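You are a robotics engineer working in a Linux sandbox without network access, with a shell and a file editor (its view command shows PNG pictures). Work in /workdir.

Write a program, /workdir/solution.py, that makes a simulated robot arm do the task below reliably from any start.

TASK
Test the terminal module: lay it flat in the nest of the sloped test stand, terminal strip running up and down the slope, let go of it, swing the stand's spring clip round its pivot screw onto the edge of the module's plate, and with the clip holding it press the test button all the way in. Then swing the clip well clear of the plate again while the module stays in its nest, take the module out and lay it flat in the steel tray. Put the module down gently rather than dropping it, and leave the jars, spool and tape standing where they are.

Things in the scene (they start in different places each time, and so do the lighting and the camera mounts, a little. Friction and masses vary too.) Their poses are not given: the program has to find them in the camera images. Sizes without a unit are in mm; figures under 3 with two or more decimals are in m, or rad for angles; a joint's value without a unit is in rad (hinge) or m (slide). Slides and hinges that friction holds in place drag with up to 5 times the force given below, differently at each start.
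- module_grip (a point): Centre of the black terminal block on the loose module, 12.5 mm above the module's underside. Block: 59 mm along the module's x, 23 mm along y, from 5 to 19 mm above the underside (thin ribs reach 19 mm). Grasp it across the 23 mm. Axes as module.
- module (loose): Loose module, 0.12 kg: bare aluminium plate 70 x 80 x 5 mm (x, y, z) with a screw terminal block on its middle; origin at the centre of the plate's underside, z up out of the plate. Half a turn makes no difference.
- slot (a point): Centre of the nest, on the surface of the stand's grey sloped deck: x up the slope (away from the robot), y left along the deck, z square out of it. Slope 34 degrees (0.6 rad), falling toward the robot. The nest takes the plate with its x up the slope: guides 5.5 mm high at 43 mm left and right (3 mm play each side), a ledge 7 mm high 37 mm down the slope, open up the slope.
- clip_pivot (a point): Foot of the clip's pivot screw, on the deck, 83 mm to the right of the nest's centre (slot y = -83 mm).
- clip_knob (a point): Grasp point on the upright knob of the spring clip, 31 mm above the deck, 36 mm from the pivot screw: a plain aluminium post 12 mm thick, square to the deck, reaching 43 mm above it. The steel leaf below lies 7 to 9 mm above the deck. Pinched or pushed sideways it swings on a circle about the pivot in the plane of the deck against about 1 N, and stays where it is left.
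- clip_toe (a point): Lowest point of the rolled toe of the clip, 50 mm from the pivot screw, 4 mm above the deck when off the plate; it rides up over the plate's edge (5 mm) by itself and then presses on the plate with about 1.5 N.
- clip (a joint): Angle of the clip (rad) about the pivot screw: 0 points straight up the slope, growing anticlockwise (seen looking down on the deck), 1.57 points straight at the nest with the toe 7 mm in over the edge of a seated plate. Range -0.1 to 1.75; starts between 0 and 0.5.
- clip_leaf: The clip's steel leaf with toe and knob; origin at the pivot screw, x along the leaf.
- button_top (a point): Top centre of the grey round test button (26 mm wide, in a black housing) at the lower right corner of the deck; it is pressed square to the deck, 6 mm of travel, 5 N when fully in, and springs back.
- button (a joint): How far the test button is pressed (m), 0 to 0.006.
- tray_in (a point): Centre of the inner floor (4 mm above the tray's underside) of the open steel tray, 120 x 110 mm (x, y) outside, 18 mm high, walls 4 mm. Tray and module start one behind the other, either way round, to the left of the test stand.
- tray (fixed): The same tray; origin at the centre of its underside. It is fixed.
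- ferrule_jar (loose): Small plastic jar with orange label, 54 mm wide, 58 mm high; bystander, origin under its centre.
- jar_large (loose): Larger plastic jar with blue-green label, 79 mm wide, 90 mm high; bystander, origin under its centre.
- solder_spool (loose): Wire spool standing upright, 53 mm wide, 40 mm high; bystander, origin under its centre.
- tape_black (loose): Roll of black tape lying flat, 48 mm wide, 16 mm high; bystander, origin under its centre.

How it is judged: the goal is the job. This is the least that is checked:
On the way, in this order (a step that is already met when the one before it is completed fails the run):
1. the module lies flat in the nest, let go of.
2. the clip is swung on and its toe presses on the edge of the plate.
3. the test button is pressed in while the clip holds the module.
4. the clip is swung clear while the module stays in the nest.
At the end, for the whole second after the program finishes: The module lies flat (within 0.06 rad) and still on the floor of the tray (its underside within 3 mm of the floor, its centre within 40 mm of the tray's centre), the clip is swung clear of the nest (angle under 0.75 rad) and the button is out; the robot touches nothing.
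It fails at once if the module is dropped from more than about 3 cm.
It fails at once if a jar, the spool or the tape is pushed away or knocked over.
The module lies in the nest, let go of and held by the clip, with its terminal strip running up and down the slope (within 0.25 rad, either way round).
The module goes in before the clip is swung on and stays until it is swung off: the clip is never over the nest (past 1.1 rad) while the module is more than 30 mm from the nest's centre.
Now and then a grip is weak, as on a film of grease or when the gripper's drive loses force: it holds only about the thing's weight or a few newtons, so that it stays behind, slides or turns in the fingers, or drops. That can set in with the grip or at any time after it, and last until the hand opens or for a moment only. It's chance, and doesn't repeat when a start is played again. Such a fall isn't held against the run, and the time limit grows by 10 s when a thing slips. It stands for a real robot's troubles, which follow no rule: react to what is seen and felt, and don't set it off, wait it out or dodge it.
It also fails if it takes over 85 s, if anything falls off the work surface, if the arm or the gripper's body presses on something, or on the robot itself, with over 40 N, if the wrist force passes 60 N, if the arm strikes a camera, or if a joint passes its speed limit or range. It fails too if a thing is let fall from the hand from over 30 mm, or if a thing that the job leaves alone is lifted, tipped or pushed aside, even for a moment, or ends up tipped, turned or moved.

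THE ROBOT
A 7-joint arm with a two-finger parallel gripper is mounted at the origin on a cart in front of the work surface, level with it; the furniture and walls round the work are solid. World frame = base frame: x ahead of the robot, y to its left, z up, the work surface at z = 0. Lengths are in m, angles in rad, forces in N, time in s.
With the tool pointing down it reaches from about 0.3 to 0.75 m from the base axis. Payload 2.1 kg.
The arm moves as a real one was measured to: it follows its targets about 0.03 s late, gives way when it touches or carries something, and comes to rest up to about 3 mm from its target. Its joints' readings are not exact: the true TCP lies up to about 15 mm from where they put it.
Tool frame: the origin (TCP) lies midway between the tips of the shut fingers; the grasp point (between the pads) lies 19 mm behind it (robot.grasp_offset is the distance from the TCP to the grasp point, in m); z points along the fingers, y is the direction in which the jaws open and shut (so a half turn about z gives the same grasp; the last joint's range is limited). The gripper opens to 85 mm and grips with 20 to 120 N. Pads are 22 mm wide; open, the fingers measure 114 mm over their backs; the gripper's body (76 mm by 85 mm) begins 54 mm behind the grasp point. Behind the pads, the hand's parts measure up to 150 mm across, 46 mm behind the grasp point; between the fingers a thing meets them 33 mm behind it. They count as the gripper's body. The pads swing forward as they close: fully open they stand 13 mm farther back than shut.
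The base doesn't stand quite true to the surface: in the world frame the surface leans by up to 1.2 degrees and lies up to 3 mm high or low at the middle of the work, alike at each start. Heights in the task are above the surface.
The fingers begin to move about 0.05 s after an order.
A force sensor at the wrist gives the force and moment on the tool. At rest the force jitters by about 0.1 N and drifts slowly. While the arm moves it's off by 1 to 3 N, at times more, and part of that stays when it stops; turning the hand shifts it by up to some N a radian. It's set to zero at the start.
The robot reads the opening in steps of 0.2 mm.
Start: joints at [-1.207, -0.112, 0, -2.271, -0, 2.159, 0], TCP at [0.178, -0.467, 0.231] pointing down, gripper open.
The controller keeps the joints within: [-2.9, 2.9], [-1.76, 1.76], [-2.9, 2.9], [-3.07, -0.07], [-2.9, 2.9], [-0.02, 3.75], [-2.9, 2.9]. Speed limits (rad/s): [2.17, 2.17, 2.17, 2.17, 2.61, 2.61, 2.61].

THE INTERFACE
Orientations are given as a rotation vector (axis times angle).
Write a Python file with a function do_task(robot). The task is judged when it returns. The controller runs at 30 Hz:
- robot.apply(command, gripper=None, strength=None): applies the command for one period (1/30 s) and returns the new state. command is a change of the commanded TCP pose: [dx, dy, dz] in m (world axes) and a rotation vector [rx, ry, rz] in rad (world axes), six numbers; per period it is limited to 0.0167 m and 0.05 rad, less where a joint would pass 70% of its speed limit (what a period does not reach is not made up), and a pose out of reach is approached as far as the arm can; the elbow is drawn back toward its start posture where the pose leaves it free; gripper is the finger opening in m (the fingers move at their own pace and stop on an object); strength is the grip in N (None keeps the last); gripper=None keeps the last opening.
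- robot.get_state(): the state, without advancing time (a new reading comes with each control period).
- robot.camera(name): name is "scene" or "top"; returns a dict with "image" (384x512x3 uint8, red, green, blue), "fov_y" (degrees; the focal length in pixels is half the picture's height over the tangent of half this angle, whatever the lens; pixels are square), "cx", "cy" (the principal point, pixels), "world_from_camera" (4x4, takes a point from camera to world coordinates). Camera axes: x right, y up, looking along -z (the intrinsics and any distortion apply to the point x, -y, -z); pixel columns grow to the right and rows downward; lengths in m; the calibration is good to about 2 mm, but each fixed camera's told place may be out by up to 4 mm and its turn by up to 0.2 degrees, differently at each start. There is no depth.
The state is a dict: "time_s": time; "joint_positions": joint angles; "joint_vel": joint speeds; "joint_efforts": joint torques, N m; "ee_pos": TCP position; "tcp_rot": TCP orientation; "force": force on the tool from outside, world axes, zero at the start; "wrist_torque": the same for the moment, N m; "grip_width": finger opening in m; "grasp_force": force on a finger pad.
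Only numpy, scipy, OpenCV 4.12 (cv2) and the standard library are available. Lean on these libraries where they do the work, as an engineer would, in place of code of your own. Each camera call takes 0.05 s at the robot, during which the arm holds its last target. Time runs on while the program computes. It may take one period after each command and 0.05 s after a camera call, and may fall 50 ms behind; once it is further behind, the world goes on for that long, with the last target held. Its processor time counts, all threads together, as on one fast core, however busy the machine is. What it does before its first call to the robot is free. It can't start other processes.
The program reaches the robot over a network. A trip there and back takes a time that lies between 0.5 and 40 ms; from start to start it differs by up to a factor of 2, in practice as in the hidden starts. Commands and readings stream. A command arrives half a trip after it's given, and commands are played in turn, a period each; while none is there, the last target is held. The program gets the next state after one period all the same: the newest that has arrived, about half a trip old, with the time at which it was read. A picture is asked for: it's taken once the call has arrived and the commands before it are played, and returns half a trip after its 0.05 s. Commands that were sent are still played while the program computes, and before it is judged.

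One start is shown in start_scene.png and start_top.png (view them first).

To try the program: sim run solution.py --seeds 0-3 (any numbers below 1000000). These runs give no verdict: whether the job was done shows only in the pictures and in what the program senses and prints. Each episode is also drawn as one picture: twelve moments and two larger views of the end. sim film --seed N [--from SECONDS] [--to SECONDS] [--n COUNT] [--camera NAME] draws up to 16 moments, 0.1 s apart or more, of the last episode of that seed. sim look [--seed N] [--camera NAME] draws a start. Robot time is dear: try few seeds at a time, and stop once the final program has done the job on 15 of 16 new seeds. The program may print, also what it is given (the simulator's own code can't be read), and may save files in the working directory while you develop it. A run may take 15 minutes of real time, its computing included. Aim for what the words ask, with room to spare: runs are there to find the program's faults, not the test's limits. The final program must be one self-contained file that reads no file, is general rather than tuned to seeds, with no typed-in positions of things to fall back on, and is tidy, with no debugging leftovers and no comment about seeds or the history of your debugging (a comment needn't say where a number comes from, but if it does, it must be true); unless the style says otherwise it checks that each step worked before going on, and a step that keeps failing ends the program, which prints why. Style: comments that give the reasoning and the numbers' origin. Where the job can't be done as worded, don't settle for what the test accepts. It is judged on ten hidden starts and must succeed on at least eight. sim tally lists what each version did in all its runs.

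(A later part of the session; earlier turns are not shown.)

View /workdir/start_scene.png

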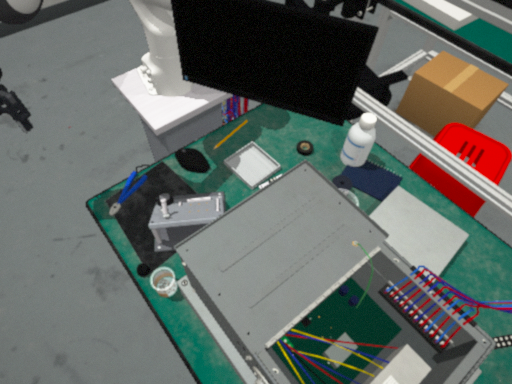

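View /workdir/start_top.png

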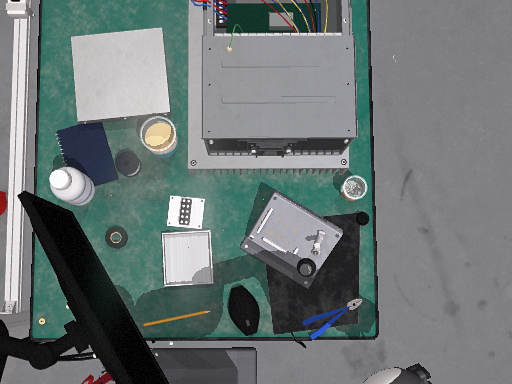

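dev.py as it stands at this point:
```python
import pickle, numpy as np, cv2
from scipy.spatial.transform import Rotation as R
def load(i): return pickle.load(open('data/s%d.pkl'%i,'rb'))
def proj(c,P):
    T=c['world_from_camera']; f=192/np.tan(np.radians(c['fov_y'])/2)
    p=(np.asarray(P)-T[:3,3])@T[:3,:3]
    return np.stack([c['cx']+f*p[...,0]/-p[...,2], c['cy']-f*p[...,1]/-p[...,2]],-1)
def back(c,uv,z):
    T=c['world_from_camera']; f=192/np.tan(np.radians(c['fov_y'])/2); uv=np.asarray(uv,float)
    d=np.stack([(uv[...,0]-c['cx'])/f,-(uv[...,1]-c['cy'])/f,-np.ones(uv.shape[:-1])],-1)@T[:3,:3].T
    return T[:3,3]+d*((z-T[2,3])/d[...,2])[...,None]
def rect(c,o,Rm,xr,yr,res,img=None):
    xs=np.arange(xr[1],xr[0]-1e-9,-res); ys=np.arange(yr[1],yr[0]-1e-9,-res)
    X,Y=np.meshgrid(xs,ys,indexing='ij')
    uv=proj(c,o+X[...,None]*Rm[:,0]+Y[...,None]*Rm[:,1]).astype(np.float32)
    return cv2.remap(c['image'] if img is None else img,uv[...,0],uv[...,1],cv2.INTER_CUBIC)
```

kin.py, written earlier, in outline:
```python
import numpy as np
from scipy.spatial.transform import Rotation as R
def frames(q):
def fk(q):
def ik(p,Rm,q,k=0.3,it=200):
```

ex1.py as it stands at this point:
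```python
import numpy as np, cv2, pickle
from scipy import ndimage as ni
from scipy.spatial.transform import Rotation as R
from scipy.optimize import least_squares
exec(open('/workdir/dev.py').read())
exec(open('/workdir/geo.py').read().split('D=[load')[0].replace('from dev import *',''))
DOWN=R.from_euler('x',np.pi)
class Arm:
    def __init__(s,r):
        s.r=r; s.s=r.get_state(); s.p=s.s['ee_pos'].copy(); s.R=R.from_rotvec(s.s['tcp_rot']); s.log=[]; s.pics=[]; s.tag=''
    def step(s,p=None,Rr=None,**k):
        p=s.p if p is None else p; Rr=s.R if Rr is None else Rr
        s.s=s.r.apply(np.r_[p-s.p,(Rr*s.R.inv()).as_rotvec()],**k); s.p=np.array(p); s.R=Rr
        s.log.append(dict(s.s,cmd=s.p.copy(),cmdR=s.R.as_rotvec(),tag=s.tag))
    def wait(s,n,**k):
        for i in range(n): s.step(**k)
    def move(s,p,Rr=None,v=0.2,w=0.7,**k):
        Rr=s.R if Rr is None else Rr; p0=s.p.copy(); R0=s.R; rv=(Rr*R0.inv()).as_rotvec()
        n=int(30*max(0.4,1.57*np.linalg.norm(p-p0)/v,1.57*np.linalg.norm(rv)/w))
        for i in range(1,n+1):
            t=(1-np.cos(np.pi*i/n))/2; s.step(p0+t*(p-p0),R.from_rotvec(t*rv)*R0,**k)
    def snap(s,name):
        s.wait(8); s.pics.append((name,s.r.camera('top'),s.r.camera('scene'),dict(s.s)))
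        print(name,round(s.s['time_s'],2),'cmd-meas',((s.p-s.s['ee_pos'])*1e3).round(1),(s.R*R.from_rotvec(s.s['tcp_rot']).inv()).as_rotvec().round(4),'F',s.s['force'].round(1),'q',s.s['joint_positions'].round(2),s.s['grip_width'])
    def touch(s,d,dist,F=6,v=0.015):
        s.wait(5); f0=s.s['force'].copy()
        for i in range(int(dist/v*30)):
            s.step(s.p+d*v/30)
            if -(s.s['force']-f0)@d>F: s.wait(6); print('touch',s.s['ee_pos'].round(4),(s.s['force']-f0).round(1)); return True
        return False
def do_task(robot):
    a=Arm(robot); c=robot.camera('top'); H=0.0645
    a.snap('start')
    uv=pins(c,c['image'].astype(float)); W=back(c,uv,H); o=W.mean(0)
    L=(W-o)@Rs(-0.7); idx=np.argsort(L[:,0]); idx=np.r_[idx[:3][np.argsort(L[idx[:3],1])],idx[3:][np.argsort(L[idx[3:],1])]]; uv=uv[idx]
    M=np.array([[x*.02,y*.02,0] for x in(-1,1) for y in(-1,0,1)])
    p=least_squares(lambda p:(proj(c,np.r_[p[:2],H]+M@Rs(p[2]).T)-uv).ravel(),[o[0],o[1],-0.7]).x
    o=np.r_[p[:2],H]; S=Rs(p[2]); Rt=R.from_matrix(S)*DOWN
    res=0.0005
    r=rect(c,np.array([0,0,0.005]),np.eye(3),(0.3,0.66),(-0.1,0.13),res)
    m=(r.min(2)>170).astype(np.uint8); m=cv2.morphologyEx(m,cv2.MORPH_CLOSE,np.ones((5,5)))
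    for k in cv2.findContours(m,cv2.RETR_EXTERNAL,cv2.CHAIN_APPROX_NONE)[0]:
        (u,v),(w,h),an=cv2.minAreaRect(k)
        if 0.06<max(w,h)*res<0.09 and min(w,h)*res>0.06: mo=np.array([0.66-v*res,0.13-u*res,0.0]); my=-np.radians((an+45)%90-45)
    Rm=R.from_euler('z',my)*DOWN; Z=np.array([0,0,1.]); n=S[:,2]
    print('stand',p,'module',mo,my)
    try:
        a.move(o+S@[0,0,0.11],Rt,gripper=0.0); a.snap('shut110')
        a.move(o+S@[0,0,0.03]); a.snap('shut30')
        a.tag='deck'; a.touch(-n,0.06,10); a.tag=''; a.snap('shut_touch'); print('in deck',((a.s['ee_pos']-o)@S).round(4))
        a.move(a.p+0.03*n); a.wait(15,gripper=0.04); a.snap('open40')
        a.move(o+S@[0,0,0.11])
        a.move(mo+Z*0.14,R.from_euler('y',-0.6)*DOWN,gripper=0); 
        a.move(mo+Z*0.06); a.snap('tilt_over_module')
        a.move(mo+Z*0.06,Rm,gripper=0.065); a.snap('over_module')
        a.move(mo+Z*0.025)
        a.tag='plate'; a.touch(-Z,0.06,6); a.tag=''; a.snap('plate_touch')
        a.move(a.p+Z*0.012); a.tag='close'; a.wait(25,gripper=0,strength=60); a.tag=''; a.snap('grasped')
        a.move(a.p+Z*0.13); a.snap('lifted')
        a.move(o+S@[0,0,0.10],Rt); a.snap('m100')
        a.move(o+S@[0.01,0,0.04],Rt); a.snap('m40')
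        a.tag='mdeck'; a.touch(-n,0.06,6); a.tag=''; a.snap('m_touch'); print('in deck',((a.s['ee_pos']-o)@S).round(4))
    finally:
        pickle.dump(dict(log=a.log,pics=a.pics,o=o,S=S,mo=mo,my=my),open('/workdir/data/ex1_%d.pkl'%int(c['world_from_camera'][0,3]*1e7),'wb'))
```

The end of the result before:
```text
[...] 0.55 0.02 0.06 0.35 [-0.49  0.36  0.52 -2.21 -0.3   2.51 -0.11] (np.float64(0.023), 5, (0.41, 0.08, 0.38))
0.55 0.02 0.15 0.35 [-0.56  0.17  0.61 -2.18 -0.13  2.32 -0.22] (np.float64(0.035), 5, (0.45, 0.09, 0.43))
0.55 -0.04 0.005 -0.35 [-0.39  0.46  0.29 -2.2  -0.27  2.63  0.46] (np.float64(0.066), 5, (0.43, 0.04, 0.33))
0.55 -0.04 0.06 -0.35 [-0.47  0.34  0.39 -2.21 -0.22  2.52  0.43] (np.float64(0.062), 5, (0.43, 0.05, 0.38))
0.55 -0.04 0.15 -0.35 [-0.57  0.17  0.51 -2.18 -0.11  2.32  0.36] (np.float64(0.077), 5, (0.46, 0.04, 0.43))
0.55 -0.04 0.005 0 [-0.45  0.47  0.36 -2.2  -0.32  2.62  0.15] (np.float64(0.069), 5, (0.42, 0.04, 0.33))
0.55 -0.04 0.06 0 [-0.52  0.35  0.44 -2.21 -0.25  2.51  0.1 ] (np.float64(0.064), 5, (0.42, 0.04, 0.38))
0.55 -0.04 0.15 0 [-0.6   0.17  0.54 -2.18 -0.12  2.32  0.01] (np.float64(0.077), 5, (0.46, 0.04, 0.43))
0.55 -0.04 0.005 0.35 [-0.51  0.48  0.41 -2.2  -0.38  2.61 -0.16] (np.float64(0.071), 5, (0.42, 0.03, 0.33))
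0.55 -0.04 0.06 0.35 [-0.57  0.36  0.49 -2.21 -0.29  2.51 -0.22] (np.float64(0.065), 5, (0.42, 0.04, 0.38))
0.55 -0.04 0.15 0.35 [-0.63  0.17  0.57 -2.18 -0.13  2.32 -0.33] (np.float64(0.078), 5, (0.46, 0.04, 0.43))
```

```bash
cd /workdir; python3 - <<'E'
from dev import *
from kin import *
acc=[];acs=[]
for i in range(16):
    d=load(i); acc.append(rect(d['top'][0],np.array([0,0,0.389]),np.eye(3),(0.15,0.9),(-0.45,0.35),0.001))
    acs.append(rect(d['top'][0],np.array([0,0,0.0]),np.eye(3),(0.15,0.9),(-0.45,0.35),0.001))
cv2.imwrite('z.png',(255*(np.hstack([np.mean(acc,0),np.mean(acs,0)])/255)**.7)[...,::-1])
D=R.from_euler('x',np.pi)
for x,y in[(.42,.02),(.42,-.035),(.55,.02)]:
 for pitch in (0,.3,.5,.7):
  for yaw in(-.35,.35,2.8,3.49):
    out=[]
    q=Q0.copy()
    for t in np.linspace(0,1,8): q=ik(np.array([x,y,0.15]),(R.from_euler('ZY',[yaw if yaw<1 else yaw-np.pi,pitch])*R.from_euler('z',0 if yaw<1 else np.pi*t)*D).as_matrix(),q,it=30)
    for z in (0.15,0.1,0.06,0.005):
      q=ik(np.array([x,y,z]),(R.from_euler('ZY',[yaw if yaw<1 else yaw-np.pi,pitch])*R.from_euler('z',0 if yaw<1 else np.pi)*D).as_matrix(),q,it=60)
      out.append(float(clear(q)[0]))
    print(x,y,pitch,yaw,q.round(2),out)
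E
```

View /workdir/z.png

```text
0.42 0.02 0 -0.35 [-0.42  0.21  0.41 -2.65 -0.27  2.83  0.6 ] [-0.007, -0.048, -0.044, -0.035]
0.42 0.02 0 0.35 [-0.55  0.23  0.53 -2.64 -0.36  2.82 -0.04] [-0.007, -0.048, -0.044, -0.033]
0.42 0.02 0 2.8 [-1.08  0.4   0.98 -2.6  -0.83  2.69 -2.16] [-0.007, -0.047, -0.044, -0.003]
0.42 0.02 0 3.49 [-1.18  0.48  1.07 -2.58 -0.95  2.62 -2.77] [-0.007, -0.047, -0.044, 0.005]
0.42 0.02 0.3 -0.35 [-0.49  0.35  0.47 -2.39 -0.09  2.41  0.4 ] [0.041, 0.02, 0.015, 0.018]
0.42 0.02 0.3 0.35 [-0.45  0.36  0.51 -2.37 -0.37  2.36  0.01] [0.006, -0.022, -0.024, -0.015]
0.42 0.02 0.3 2.8 [-1.07  0.6   1.01 -2.36 -0.58  2.3  -2.4 ] [0.041, 0.021, 0.041, 0.043]
0.42 0.02 0.3 3.49 [-0.93  0.57  0.97 -2.34 -0.72  2.22 -2.89] [0.006, -0.017, 0.004, 0.009]
0.42 0.02 0.5 -0.35 [-0.47  0.48  0.43 -2.19 -0.05  2.15  0.35] [0.079, 0.066, 0.059, 0.062]
0.42 0.02 0.5 0.35 [-0.35  0.49  0.46 -2.17 -0.37  2.08  0.03] [0.012, -0.006, -0.009, -0.003]
0.42 0.02 0.5 2.8 [-0.97  0.72  0.93 -2.17 -0.46  2.06 -2.49] [0.082, 0.079, 0.08, 0.083]
0.42 0.02 0.5 3.49 [-0.75  0.67  0.87 -2.14 -0.65  1.95 -2.91] [0.023, 0.008, 0.012, 0.017]
0.42 0.02 0.7 -0.35 [-0.44  0.63  0.39 -1.98 -0.03  1.89  0.33] [0.097, 0.087, 0.078, 0.064]
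0.42 0.02 0.7 0.35 [-0.25  0.64  0.4  -1.94 -0.36  1.81  0.04] [0.013, 0.004, 0.003, 0.007]
0.42 0.02 0.7 2.8 [-0.87  0.84  0.85 -1.96 -0.39  1.82 -2.55] [0.1, 0.092, 0.085, 0.077]
0.42 0.02 0.7 3.49 [-0.59  0.8   0.78 -1.92 -0.61  1.69 -2.92] [0.028, 0.021, 0.023, 0.026]
0.42 -0.035 0 -0.35 [-0.52  0.21  0.39 -2.64 -0.26  2.83  0.45] [0.012, -0.004, -0.011, 0.0]
0.42 -0.035 0 0.35 [-0.65  0.22  0.5  -2.64 -0.34  2.82 -0.18] [0.012, -0.003, -0.011, 0.004]
0.42 -0.035 0 2.8 [-1.2   0.39  0.97 -2.59 -0.82  2.69 -2.3 ] [0.013, -0.003, -0.011, 0.031]
0.42 -0.035 0 3.49 [-1.31  0.47  1.06 -2.58 -0.95  2.63 -2.91] [0.013, -0.003, -0.011, 0.039]
0.42 -0.035 0.3 -0.35 [-0.56  0.35  0.42 -2.38 -0.11  2.39  0.31] [0.078, 0.064, 0.055, 0.06]
0.42 -0.035 0.3 0.35 [-0.53  0.35  0.47 -2.38 -0.4   2.37 -0.08] [0.032, 0.021, 0.014, 0.023]
0.42 -0.035 0.3 2.8 [-1.14  0.58  0.97 -2.35 -0.57  2.28 -2.52] [0.077, 0.065, 0.077, 0.083]
0.42 -0.035 0.3 3.49 [-1.01  0.54  0.94 -2.34 -0.73  2.23 -2.99] [0.032, 0.022, 0.039, 0.047]
0.42 -0.035 0.5 -0.35 [-0.53  0.48  0.39 -2.17 -0.09  2.12  0.28] [0.116, 0.105, 0.099, 0.084]
0.42 -0.035 0.5 0.35 [-0.43  0.48  0.43 -2.18 -0.41  2.09 -0.04] [0.043, 0.032, 0.03, 0.036]
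0.42 -0.035 0.5 2.8 [-1.02  0.69  0.89 -2.15 -0.47  2.03 -2.59] [0.119, 0.113, 0.106, 0.096]
0.42 -0.035 0.5 3.49 [-0.82  0.64  0.84 -2.15 -0.67  1.97 -3.  ] [0.049, 0.046, 0.049, 0.057]
0.42 -0.035 0.7 -0.35 [-0.49  0.63  0.35 -1.95 -0.07  1.86  0.26] [0.097, 0.087, 0.078, 0.065]
0.42 -0.035 0.7 0.35 [-0.32  0.62  0.37 -1.97 -0.41  1.82 -0.03] [0.05, 0.04, 0.042, 0.046]
0.42 -0.035 0.7 2.8 [-0.91  0.83  0.81 -1.93 -0.4   1.78 -2.63] [0.102, 0.096, 0.09, 0.081]
0.42 -0.035 0.7 3.49 [-0.66  0.77  0.75 -1.94 -0.64  1.71 -3.  ] [0.062, 0.059, 0.062, 0.063]
0.55 0.02 0 -0.35 [-0.29  0.46  0.31 -2.21 -0.28  2.63  0.58] [0.034, 0.023, 0.019, 0.023]
0.55 0.02 0 0.35 [-0.42  0.48  0.43 -2.2  -0.39  2.61 -0.04] [0.035, 0.025, 0.023, 0.029]
0.55 0.02 0 2.8 [-0.78  0.63  0.79 -2.17 -0.76  2.49 -2.25] [0.041, 0.041, 0.044, 0.053]
0.55 0.02 0 3.49 [-0.85  0.68  0.86 -2.16 -0.84  2.45 -2.89] [0.055, 0.048, 0.052, 0.058]
0.55 0.02 0.3 -0.35 [-0.33  0.62  0.35 -1.9  -0.13  2.19  0.43] [0.093, 0.084, 0.075, 0.062]
0.55 0.02 0.3 0.35 [-0.29  0.63  0.39 -1.88 -0.37  2.14 -0.04] [0.059, 0.045, 0.04, 0.043]
0.55 0.02 0.3 2.8 [-0.73  0.79  0.79 -1.87 -0.51  2.11 -2.48] [0.091, 0.083, 0.076, 0.066]
0.55 0.02 0.3 3.49 [-0.62  0.78  0.77 -1.85 -0.67  2.03 -2.99] [0.069, 0.059, 0.059, 0.059]
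0.55 0.02 0.5 -0.35 [-0.31  0.77  0.33 -1.64 -0.07  1.9   0.38] [0.071, 0.063, 0.055, 0.045]
0.55 0.02 0.5 0.35 [-0.18  0.78  0.33 -1.61 -0.36  1.84 -0.05] [0.066, 0.051, 0.049, 0.04]
0.55 0.02 0.5 2.8 [-0.64  0.92  0.74 -1.62 -0.41  1.84 -2.56] [0.071, 0.065, 0.06, 0.052]
0.55 0.02 0.5 3.49 [-0.45  0.89  0.68 -1.59 -0.61  1.74 -3.04] [0.061, 0.055, 0.049, 0.04]
0.55 0.02 0.7 -0.35 [-0.27  0.96  0.29 -1.33 -0.03  1.59  0.35] [0.046, 0.04, 0.033, 0.023]
0.55 0.02 0.7 0.35 [-0.07  0.97  0.26 -1.29 -0.33  1.53 -0.08] [0.04, 0.032, 0.024, 0.01]
0.55 0.02 0.7 2.8 [-0.52  1.08  0.67 -1.31 -0.33  1.55 -2.63] [0.049, 0.045, 0.042, 0.038]
0.55 0.02 0.7 3.49 [-0.28  1.05  0.58 -1.27 -0.57  1.45 -3.1 ] [0.036, 0.03, 0.025, 0.016]
[ WARN:0@5.657] global loadsave.cpp:1063 imwrite_ Unsupported depth image for selected encoder is fallbacked to CV_8U.
```

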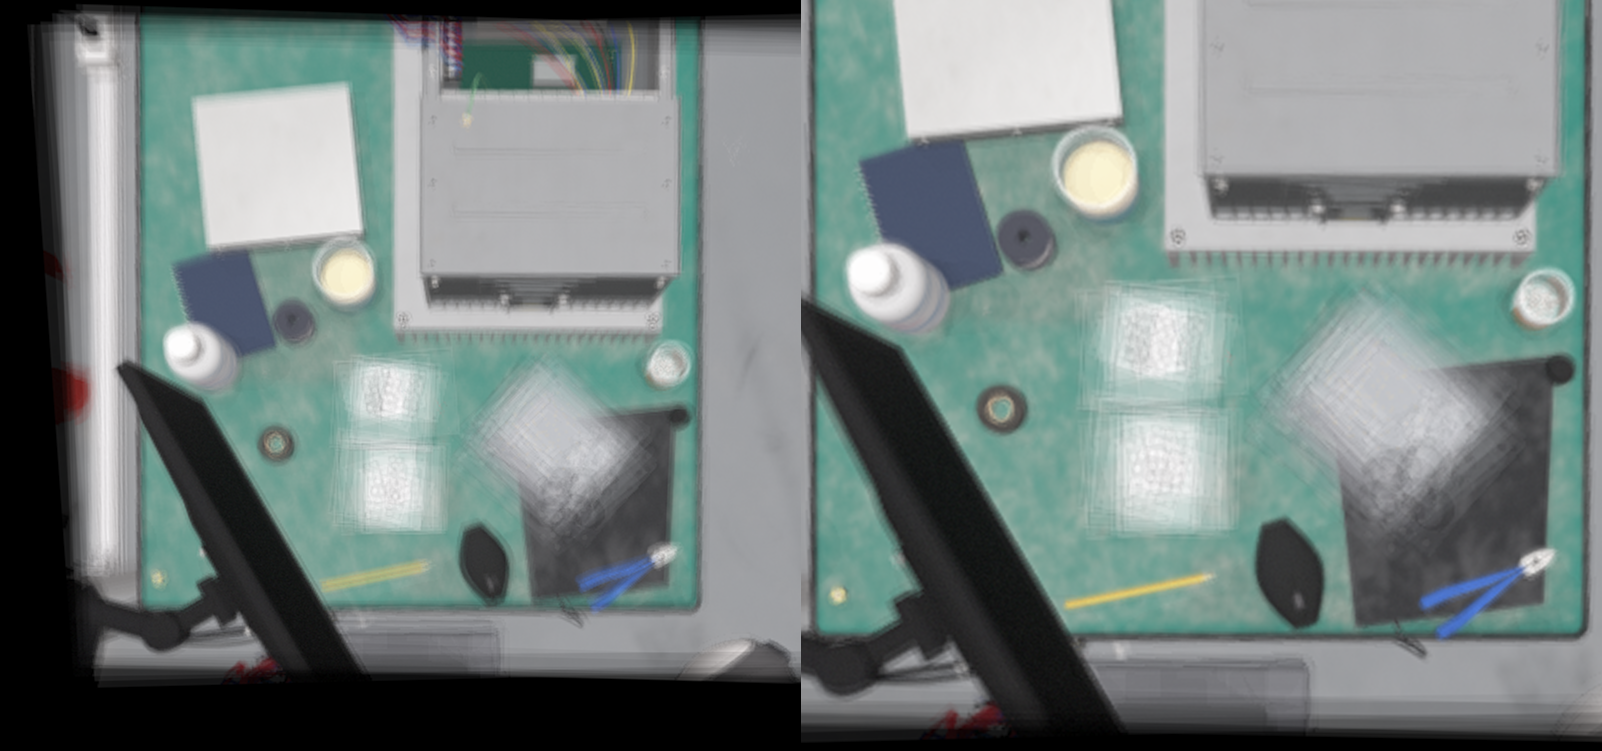

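```bash
cd /workdir; cat > cl.py <<'E'
from dev import *
from kin import *
D=R.from_euler('x',np.pi)
def Rs(psi): return R.from_euler('ZY',[psi,-0.6])
def occl(q,P,C=np.array([.365,-.115,1.4])):
    F=frames(q);best=9
    for k in range(2,7):
        for s in SPH[k]+([(0,0,.21,.05),(0,0,.26,.02)] if k==6 else []):
            c=F[k][:3,:3]@s[:3]+F[k][:3,3]
            for p in P:
                d=(C-p)/np.linalg.norm(C-p); best=min(best,np.linalg.norm(np.cross(c-p,d))-s[3])
    return round(best,3)
if __name__=='__main__':
 for o,psi in [((.47,-.185),-.87),((.47,-.185),-.55),((.5,-.21),-.7),((.53,-.24),-.55)]:
  o=np.r_[o,.0645];S=Rs(psi)
  for pitch in (0,.15,.3,.45,.6):
    out=[]
    for loc,yaw in (((0,0,.008),0),((0.02,0,.04),0),((0.02,0,.08),0),((.036,-.083,.025),0),((0,-.047,.025),1.57),((0,-.047,.07),1.57),((-.045,-.083,.02),0),((-.045,-.083,.06),0)):
        q=ik(o+S.apply(loc),(S*R.from_euler('YZ',[pitch,yaw])*D).as_matrix(),Q0,it=80); out.append(float(clear(q)[0]))
    print(o,psi,pitch,out,q.round(2))
 for p in [(.4,-.38,.16),(.33,-.36,.16),(.3,-.33,.14),(.45,-.42,.16),(.52,-.03,.15),(.55,-.03,.15),(.55,-.06,.15)]:
  for lean in ((0,0),(0.4,0),(0,-.3),(.3,-.3),(0,.3)):
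    q=ik(np.array(p),(R.from_euler('xy',lean)*R.from_euler('z',-.7)*D).as_matrix(),Q0,it=80)
    out=[]
    for o,psi in [((.47,-.185),-.87),((.47,-.24),-.55),((.53,-.185),-.55),((.53,-.24),-.85)]:
        P=np.r_[o,.0645]+Rs(psi).apply([[35,40,0],[-35,40,0],[-35,-40,0],[50,-83,0],[0,-83,0]])/1e3
        out.append(float(occl(q,P)))
    print(p,lean,clear(q)[0],out,occl(q,np.array([[x,y,0] for x in(.38,.6) for y in(-.08,.06)])))
E
python3 cl.py
```

```text
[ 0.47   -0.185   0.0645] -0.87 0 [-0.028, -0.028, -0.033, 0.012, 0.089, -0.03, -0.038, -0.041] [-1.65 -0.35  1.48 -3.09  0.17  3.51  0.61]
[ 0.47   -0.185   0.0645] -0.87 0.15 [0.079, 0.003, -0.006, 0.045, 0.067, 0.007, -0.011, -0.029] [-1.33 -0.28  1.07 -3.02  0.14  3.26  0.5 ]
[ 0.47   -0.185   0.0645] -0.87 0.3 [0.066, 0.056, 0.031, 0.082, 0.055, 0.027, 0.044, 0.0] [-1.02 -0.22  0.64 -2.94 -0.05  3.02  0.54]
[ 0.47   -0.185   0.0645] -0.87 0.45 [0.089, 0.089, 0.074, 0.121, 0.087, 0.067, 0.062, 0.042] [-0.86 -0.18  0.44 -2.83  0.03  2.8   0.42]
[ 0.47   -0.185   0.0645] -0.87 0.6 [0.117, 0.126, 0.119, 0.129, 0.128, 0.112, 0.102, 0.085] [-0.85 -0.11  0.39 -2.71  0.08  2.6   0.34]
[ 0.47   -0.185   0.0645] -0.55 0 [0.029, 0.004, -0.014, 0.079, 0.03, -0.0, 0.027, 0.005] [-0.86  0.01  0.34 -3.06  0.04  3.67 -0.01]
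[ 0.47   -0.185   0.0645] -0.55 0.15 [0.105, 0.029, 0.011, 0.085, 0.096, 0.027, 0.054, 0.022] [-0.81 -0.1   0.23 -2.99 -0.16  3.35  0.14]
[ 0.47   -0.185   0.0645] -0.55 0.3 [0.066, 0.061, 0.045, 0.117, 0.074, 0.055, 0.067, 0.054] [-0.73 -0.13  0.23 -2.89  0.16  3.06 -0.1 ]
[ 0.47   -0.185   0.0645] -0.55 0.45 [0.093, 0.094, 0.083, 0.129, 0.107, 0.092, 0.097, 0.083] [-0.83 -0.11  0.32 -2.77  0.09  2.81 -0.05]
[ 0.47   -0.185   0.0645] -0.55 0.6 [0.118, 0.126, 0.121, 0.124, 0.126, 0.129, 0.126, 0.115] [-0.87 -0.05  0.33 -2.64  0.03  2.59 -0.01]
[ 0.5    -0.21    0.0645] -0.7 0 [0.022, 0.016, 0.0, 0.07, 0.127, 0.012, 0.048, 0.029] [-0.66  0.08  0.36 -2.94  0.52  3.64 -0.15]
[ 0.5    -0.21    0.0645] -0.7 0.15 [0.109, 0.083, 0.045, 0.105, 0.103, 0.052, 0.129, 0.031] [-1.73 -0.11  1.28 -2.9   0.07  3.31  0.2 ]
[ 0.5    -0.21    0.0645] -0.7 0.3 [0.094, 0.091, 0.071, 0.126, 0.097, 0.075, 0.081, 0.058] [-0.94 -0.07  0.41 -2.8  -0.21  3.03  0.37]
[ 0.5    -0.21    0.0645] -0.7 0.45 [0.114, 0.123, 0.111, 0.124, 0.125, 0.114, 0.111, 0.095] [-0.87 -0.04  0.35 -2.69 -0.04  2.79  0.22]
[ 0.5    -0.21    0.0645] -0.7 0.6 [0.11, 0.117, 0.128, 0.119, 0.121, 0.131, 0.121, 0.132] [-0.86  0.02  0.34 -2.55 -0.01  2.57  0.18]
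[ 0.53   -0.24    0.0645] -0.55 0 [0.095, 0.125, 0.055, 0.112, 0.131, 0.13, 0.086, 0.07] [ 0.98  0.52 -1.33 -2.57  2.09  2.8  -1.64]
[ 0.53   -0.24    0.0645] -0.55 0.15 [0.099, 0.104, 0.087, 0.116, 0.117, 0.095, 0.112, 0.097] [-0.75  0.08  0.17 -2.75  0.    3.27 -0.03]
[ 0.53   -0.24    0.0645] -0.55 0.3 [0.108, 0.118, 0.117, 0.117, 0.122, 0.126, 0.116, 0.119] [-0.89  0.07  0.31 -2.64 -0.06  3.    0.02]
[ 0.53   -0.24    0.0645] -0.55 0.45 [0.107, 0.115, 0.126, 0.114, 0.12, 0.127, 0.116, 0.127] [-0.89  0.09  0.31 -2.52 -0.06  2.75  0.02]
[ 0.53   -0.24    0.0645] -0.55 0.6 [0.101, 0.109, 0.119, 0.108, 0.115, 0.123, 0.113, 0.122] [-0.88  0.15  0.3  -2.37 -0.08  2.52  0.03]
(0.4, -0.38, 0.16) (0, 0) 0.125 [-0.006, -0.026, 0.031, 0.006] 0.087
(0.4, -0.38, 0.16) (0.4, 0) 0.116 [0.079, 0.051, 0.105, 0.067] 0.169
(0.4, -0.38, 0.16) (0, -0.3) 0.132 [0.026, 0.011, 0.065, 0.042] 0.107
(0.4, -0.38, 0.16) (0.3, -0.3) 0.126 [0.089, 0.065, 0.12, 0.089] 0.168
(0.4, -0.38, 0.16) (0, 0.3) 0.112 [-0.021, -0.037, -0.004, -0.037] 0.077
(0.33, -0.36, 0.16) (0, 0) 0.137 [0.026, 0.032, 0.076, 0.06] 0.093
(0.33, -0.36, 0.16) (0.4, 0) 0.125 [0.09, 0.066, 0.121, 0.093] 0.17
(0.33, -0.36, 0.16) (0, -0.3) 0.143 [0.063, 0.066, 0.113, 0.095] 0.123
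(0.33, -0.36, 0.16) (0.3, -0.3) 0.132 [0.115, 0.093, 0.15, 0.124] 0.18
(0.33, -0.36, 0.16) (0, 0.3) 0.126 [-0.014, -0.021, 0.025, 0.006] 0.076
(0.3, -0.33, 0.14) (0, 0) 0.142 [0.045, 0.057, 0.103, 0.093] 0.085
(0.3, -0.33, 0.14) (0.4, 0) 0.128 [0.084, 0.063, 0.12, 0.093] 0.16
(0.3, -0.33, 0.14) (0, -0.3) 0.149 [0.079, 0.09, 0.135, 0.122] 0.119
(0.3, -0.33, 0.14) (0.3, -0.3) 0.136 [0.117, 0.099, 0.155, 0.13] 0.176
(0.3, -0.33, 0.14) (0, 0.3) 0.132 [-0.006, 0.006, 0.052, 0.043] 0.063
(0.45, -0.42, 0.16) (0, 0) 0.114 [0.007, -0.021, 0.03, -0.007] 0.11
(0.45, -0.42, 0.16) (0.4, 0) 0.103 [0.092, 0.065, 0.118, 0.08] 0.153
(0.45, -0.42, 0.16) (0, -0.3) 0.124 [0.026, 0.003, 0.059, 0.028] 0.123
(0.45, -0.42, 0.16) (0.3, -0.3) 0.119 [0.101, 0.074, 0.128, 0.09] 0.183
(0.45, -0.42, 0.16) (0, 0.3) 0.092 [-0.015, -0.018, 0.002, -0.021] 0.101
(0.52, -0.03, 0.15) (0, 0) 0.055 [0.042, 0.077, 0.014, 0.052] -0.015
(0.52, -0.03, 0.15) (0.4, 0) 0.121 [-0.02, 0.013, -0.045, -0.015] -0.015
(0.52, -0.03, 0.15) (0, -0.3) 0.002 [0.009, 0.052, 0.011, 0.056] -0.018
(0.52, -0.03, 0.15) (0.3, -0.3) 0.095 [-0.028, -0.001, -0.016, 0.005] -0.013
(0.52, -0.03, 0.15) (0, 0.3) 0.102 [0.069, 0.088, 0.043, 0.078] -0.031
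(0.55, -0.03, 0.15) (0, 0) 0.07 [0.05, 0.09, 0.033, 0.061] -0.01
(0.55, -0.03, 0.15) (0.4, 0) 0.113 [-0.018, 0.021, -0.023, 0.011] -0.043
(0.55, -0.03, 0.15) (0, -0.3) 0.019 [0.019, 0.061, 0.009, 0.054] -0.026
(0.55, -0.03, 0.15) (0.3, -0.3) 0.105 [-0.032, 0.005, -0.027, 0.003] -0.013
(0.55, -0.03, 0.15) (0, 0.3) 0.091 [0.051, 0.074, 0.063, 0.097] -0.025
(0.55, -0.06, 0.15) (0, 0) 0.092 [0.025, 0.065, 0.004, 0.037] -0.021
(0.55, -0.06, 0.15) (0.4, 0) 0.112 [-0.028, -0.001, -0.039, -0.012] -0.036
(0.55, -0.06, 0.15) (0, -0.3) 0.043 [0.006, 0.037, -0.015, 0.025] -0.032
(0.55, -0.06, 0.15) (0.3, -0.3) 0.128 [-0.027, -0.018, -0.037, -0.014] -0.021
(0.55, -0.06, 0.15) (0, 0.3) 0.091 [0.04, 0.06, 0.046, 0.074] -0.025
```

```bash
cd /workdir; cat > ch.py <<'E'
from dev import *
D=[load(i) for i in range(16)]
rows=[]
for z in (0.12,0.15,0.18):
    a=np.mean([rect(d['top'][0],np.array([0,0,z]),np.eye(3),(0.55,0.85),(-0.45,0.15),0.001) for d in D],0)
    b=np.mean([rect(d['scene'][0],np.array([0,0,z]),np.eye(3),(0.55,0.85),(-0.45,0.15),0.001) for d in D],0)
    r=np.hstack([a,b,(a+b)/2]).astype(np.uint8)
    r[::50,::5]=(255,0,0); r[::5,:601:50]=(255,0,0); r[::5,601:1202:50]=(255,0,0)
    rows.append(r)
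cv2.imwrite('z.png',np.vstack(rows)[...,::-1])
E
python3 ch.py
```

View /workdir/z.png

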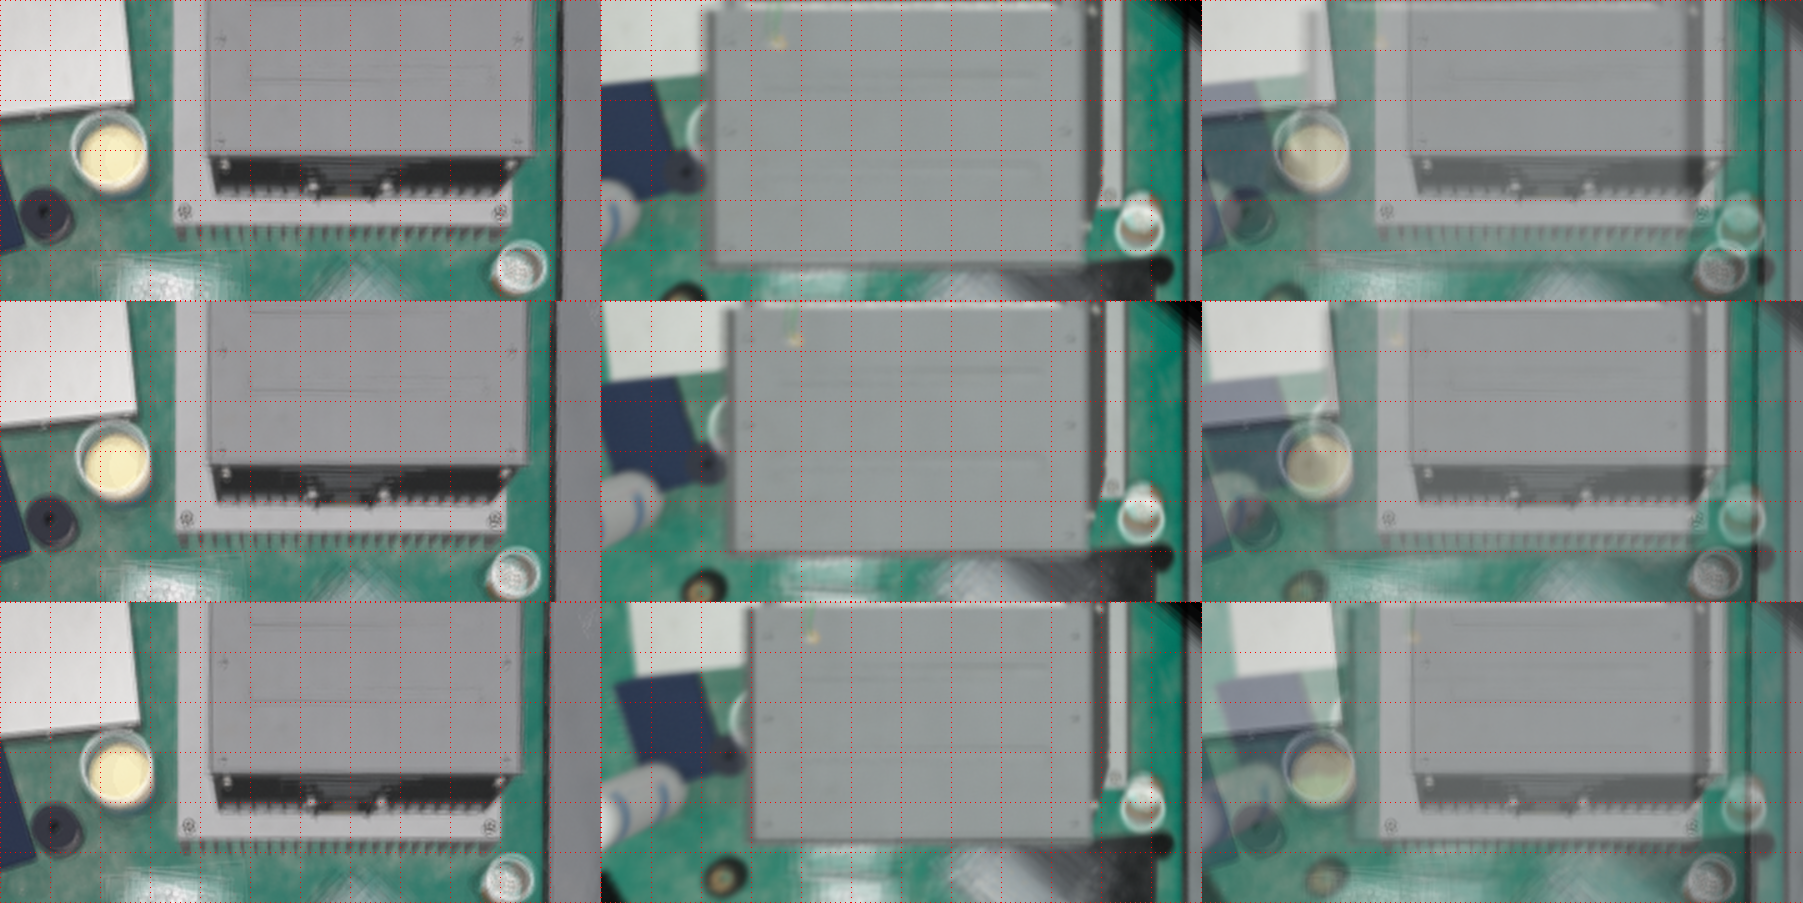

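```bash
cd /workdir; cat > nul.py <<'E'
from kin import *
import pickle,glob,sys
from scipy.optimize import nnls
A=[];b=[]
for f in glob.glob(sys.argv[1]):
    L=pickle.load(open(f,'rb'))['log']
    for k in range(10,len(L)-8,2):
        dt=L[k+3]['time_s']-L[k-3]['time_s']
        if dt>0.21: continue
        q=L[k]['joint_positions'];p,Rm,J=fk(q);n=np.linalg.svd(J)[2][-1];n*=np.sign(n[0])
        dq=(L[k+3]['joint_positions']-L[k-3]['joint_positions'])/dt
        A.append(n*(Q0-q));b.append(n@dq)
A=np.array(A);b=np.array(b)
print(b.std(),nnls(A,b)[0].round(2),nnls(A,b)[1]/len(b)**.5)
for i in range(7): w=A[:,i]@b/(A[:,i]@A[:,i]); print(i,w,np.std(b-w*A[:,i]))
x=np.linalg.lstsq(A,b)[0];print(x.round(2),np.std(A@x-b))
E
python3 nul.py 'data/ex1_*'
```

```text
0.04554911011499477 [ 0.    4.71  0.5  23.83  3.9   9.33  0.31] 0.008511721086456947
0 -0.7930154020287435 0.029076148153702026
1 8.59671432508937 0.017076692548837622
2 0.5942608867121085 0.013154211239738148
3 5.356542050500865 0.04286125496657681
4 -0.28754686313234107 0.04357890832262022
5 0.9448370172022644 0.04432412711921203
6 -0.6428782183525068 0.02671109313014497
[ -2.63 -11.31  -2.9    5.23   4.61  18.85  -3.29] 0.007111432625119459
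```

```bash
cd /workdir; python3 - <<'E'
s=open('ex1.py').read()
head=s.split('    try:\n')[0]
head=head.replace("DOWN=R","exec(open('/workdir/kin.py').read())\nDOWN=R").replace("s.s['grip_width'])","s.s['grip_width'],clear(s.s['joint_positions'])[:2])")
head=head.replace("def do_task","""    def creep(s,d,dist,v=0.015):
        h=[]
        for i in range(int(dist/v*30)):
            s.step(s.p+d*v/30); h.append(s.s['joint_efforts'])
            if i>25 and np.abs(h[-1]-h[-9])[:4].max()>1.3:
                print('CONTACT',(h[-1]-h[-9]).round(1),s.s['ee_pos'].round(3),clear(s.s['joint_positions'])); return True
        print('no contact',s.s['ee_pos'].round(3),clear(s.s['joint_positions']))
def do_task""")
body='''    E=lambda *v: R.from_euler('xy',v[:2])*R.from_euler('z',v[2])*DOWN
    deck=lambda pitch,yaw=0:R.from_matrix(S)*R.from_euler('YZ',[pitch,yaw])*DOWN
    try:
        a.move(np.array([.38,-.33,.19]),E(0.45,0,-.9),gripper=0.0,v=0.3); a.snap('home')
        a.move(o+S@[0,0,0.04]); a.snap('side40')
        a.tag='deck'; a.touch(-n,0.06,10); a.tag=''; a.snap('side_touch'); print('in deck',((a.s['ee_pos']-o)@S).round(4))
        a.move(a.p+0.02*n); a.move(a.p,deck(0.45)); a.wait(45); a.snap('p45')
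        a.tag='deck'; a.touch(-n,0.06,10); a.tag=''; a.snap('p45_touch'); print('in deck',((a.s['ee_pos']-o)@S).round(4))
        a.move(a.p+0.02*n); a.move(a.p,deck(0.2)); a.wait(45); a.snap('p20')
        a.move(a.p+Z*0.08,deck(0.6))
        a.move(np.array([.5,-.06,.15]),E(0,0,0),v=.3); a.move(np.array([.5,-.05,.06])); a.wait(45); a.snap('down')
        a.tag='creep'; a.creep(np.array([-.6,.8,0]),0.13); a.tag=''; a.snap('mon1')
        a.move(a.p+[0.01,-.03,0]); a.move(np.array([.47,-.03,.05]),E(0,0.4,0.3)); a.wait(30); a.snap('lean')
        a.tag='creep'; a.creep(np.array([-.6,.8,0]),0.12); a.tag=''; a.snap('mon2')
        a.move(a.p+[0.01,-.03,0]); a.move(np.array([.52,-.04,.045]),E(0,0,0.35)); a.wait(30); a.snap('far')
        a.tag='creep'; a.creep(np.array([1.,0,0]),0.08); a.tag=''; a.snap('chassis')
        a.move(a.p+[-0.04,0,0]); a.move(a.p+[-0.03,0.0,0.03],E(0.4,0,-1.2)); a.wait(45); a.snap('side')
    finally:
        pickle.dump(dict(log=a.log,pics=a.pics,o=o,S=S,mo=mo,my=my),open('/workdir/data/ex2_%d.pkl'%int(c['world_from_camera'][0,3]*1e7),'wb'))
'''
open('ex2.py','w').write(head+body)
E
time sim run ex2.py --seeds 0; python3 nul.py 'data/ex2_*'
```

```text
seed 0: ran (49.38 s, 0.31 s of it while the program computed)
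  peaks (forces smoothed over 0.04 s; joint_speed as a share of its limit): {'wrist_N': 11.37, 'joint_speed': 0.73}
  printed:
    start 0.33 cmd-meas [ 0.  0. -0.] [0. 0. 0.] F [-0.   0.  -0.1] q [-1.21 -0.11 -0.   -2.27 -0.    2.16 -0.  ] 0.08535999999999999 (np.float64(0.139), 3)
    stand [ 0.51056944 -0.23363    -0.85436606] module [0.55908325 0.01144252 0.        ] 0.15731012927183602
    home 2.33 cmd-meas [0.1 1.5 0.9] [ 0.0039 -0.0021  0.0029] F [-2.4 -0.1  3. ] q [-1.    0.21  0.15 -1.97  0.27  1.83 -0.06] 0.0 (np.float64(0.121), 3)
    side40 4.19 cmd-meas [0.5 1.3 0.2] [ 0.0032 -0.0011  0.0025] F [-2.3 -0.4  3. ] q [-0.77  0.38  0.22 -2.    0.34  2.1   0.12] 0.0 (np.float64(0.102), 3)
    touch [ 0.5056 -0.2294  0.0741] [-4.3  2.7  8.6]
    side_touch 7.22 cmd-meas [ 2.5 -1.5 -4.2] [-0.0035 -0.0057  0.0009] F [-6.8  2.4 11.9] q [-0.74  0.46  0.17 -1.94  0.35  2.11  0.11] -0.0 (np.float64(0.093), 3)
    in deck [ 0.0001 -0.0009  0.0116]
    p45 10.81 cmd-meas [0.1 0.9 0.6] [ 0.0015 -0.0015  0.0016] F [-2.5 -0.2 -0.9] q [-0.41  0.2   0.   -2.36 -0.15  2.69  0.58] 0.0 (np.float64(0.112), 3)
    touch [ 0.5069 -0.2311  0.0708] [-5.4  4.1  9.2]
    p45_touch 13.13 cmd-meas [ 2.4 -1.1 -3.5] [ 0.0007 -0.0016  0.0016] F [-7.8  3.8  8.2] q [-0.39  0.25 -0.02 -2.33 -0.14  2.71  0.57] -0.0 (np.float64(0.106), 3)
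    in deck [-0.     -0.0011  0.0077]
    p20 15.98 cmd-meas [ 0.5  0.4 -0.4] [-0.0038 -0.0014  0.0005] F [-2.1 -0.5 -2.4] q [-0.17  0.18 -0.28 -2.49 -0.74  2.99  1.13] 0.0 (np.float64(0.088), 5)
    down 21.38 cmd-meas [-0.4  1.4  0.2] [ 0.0023 -0.0029  0.0017] F [-7.4 -3.2  0.1] q [-0.15  0.21  0.04 -2.39 -0.02  2.59 -0.08] 0.0 (np.float64(0.04), 5)
    CONTACT [ 1.4 -0.   1.3 -0.8 -0.2 -0.  -0. ] [ 0.466 -0.006  0.06 ] (np.float64(-0.011), 5, (0.36, 0.09, 0.38))
    mon1 25.77 cmd-meas [-1.6  3.7  0.2] [ 0.0014 -0.0061  0.0008] F [-7.4 -3.3  0.2] q [-0.04  0.12  0.03 -2.51 -0.01  2.63 -0.  ] 0.0 (np.float64(-0.011), 5)
    lean 28.68 cmd-meas [-0.6  1.3  0.3] [ 0.0039 -0.0017  0.0016] F [-8.  -5.1  2.8] q [-0.07  0.4   0.02 -2.08 -0.03  2.07 -0.33] 0.0 (np.float64(0.063), 5)
    CONTACT [ 1.4 -0.2  1.2 -0.6 -0.1 -0.  -0. ] [0.418 0.039 0.05 ] (np.float64(-0.014), 5, (0.41, 0.13, 0.39))
    mon2 35.14 cmd-meas [-1.7  3.5  0.3] [ 0.0017 -0.0057  0.0017] F [-7.8 -5.2  2.7] q [ 0.05  0.28  0.03 -2.27  0.03  2.14 -0.24] 0.0 (np.float64(-0.014), 5)
    far 37.87 cmd-meas [-0.4  1.3  0. ] [ 0.003  -0.0026  0.0004] F [-8.5 -5.6  0.1] q [-0.06  0.28 -0.02 -2.32  0.    2.6  -0.43] 0.0 (np.float64(0.04), 5)
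    CONTACT [-0.2 -0.3 -0.2  1.6 -0.   0.3 -0.1] [ 0.573 -0.041  0.045] (np.float64(0.062), 5, (0.43, 0.06, 0.42))
    chassis 42.02 cmd-meas [ 2.6  0.4 -0.1] [ 0.0007 -0.0026  0.0009] F [-14.5  -4.5   0.8] q [-0.06  0.4  -0.01 -2.13  0.    2.52 -0.42] 0.0 (np.float64(0.062), 5)
    side 47.92 cmd-meas [-0.7  0.6  0.1] [-0.0058 -0.0023  0.0004] F [-0.  -0.3  2.6] q [-0.3   0.25  0.07 -2.27  0.54  2.35  0.55] 0.0 (np.float64(0.105), 3)
seed 0 drawn, picture: /workdir/pics/film_19_0.png
1 run
0.02665315983860191 [0.   0.   0.68 0.   0.62 0.53 0.  ] 0.00942251480509346
0 -0.004885933688529788 0.02694454671261008
1 1.3496224025257149 0.025083134781833483
2 0.19344246933292397 0.02422264626329343
3 -1.373607297694529 0.026693774492817852
4 0.05595322777297932 0.02629447255247251
5 -0.41894932682395347 0.026197497510809246
6 -0.015343510815574411 0.026598783018471534
[ 0.   -0.25  0.7  -0.63  0.61  0.48 -0.02] 0.009347894362516566

real	1m47.004s
user	0m0.041s
sys	0m0.008s
```

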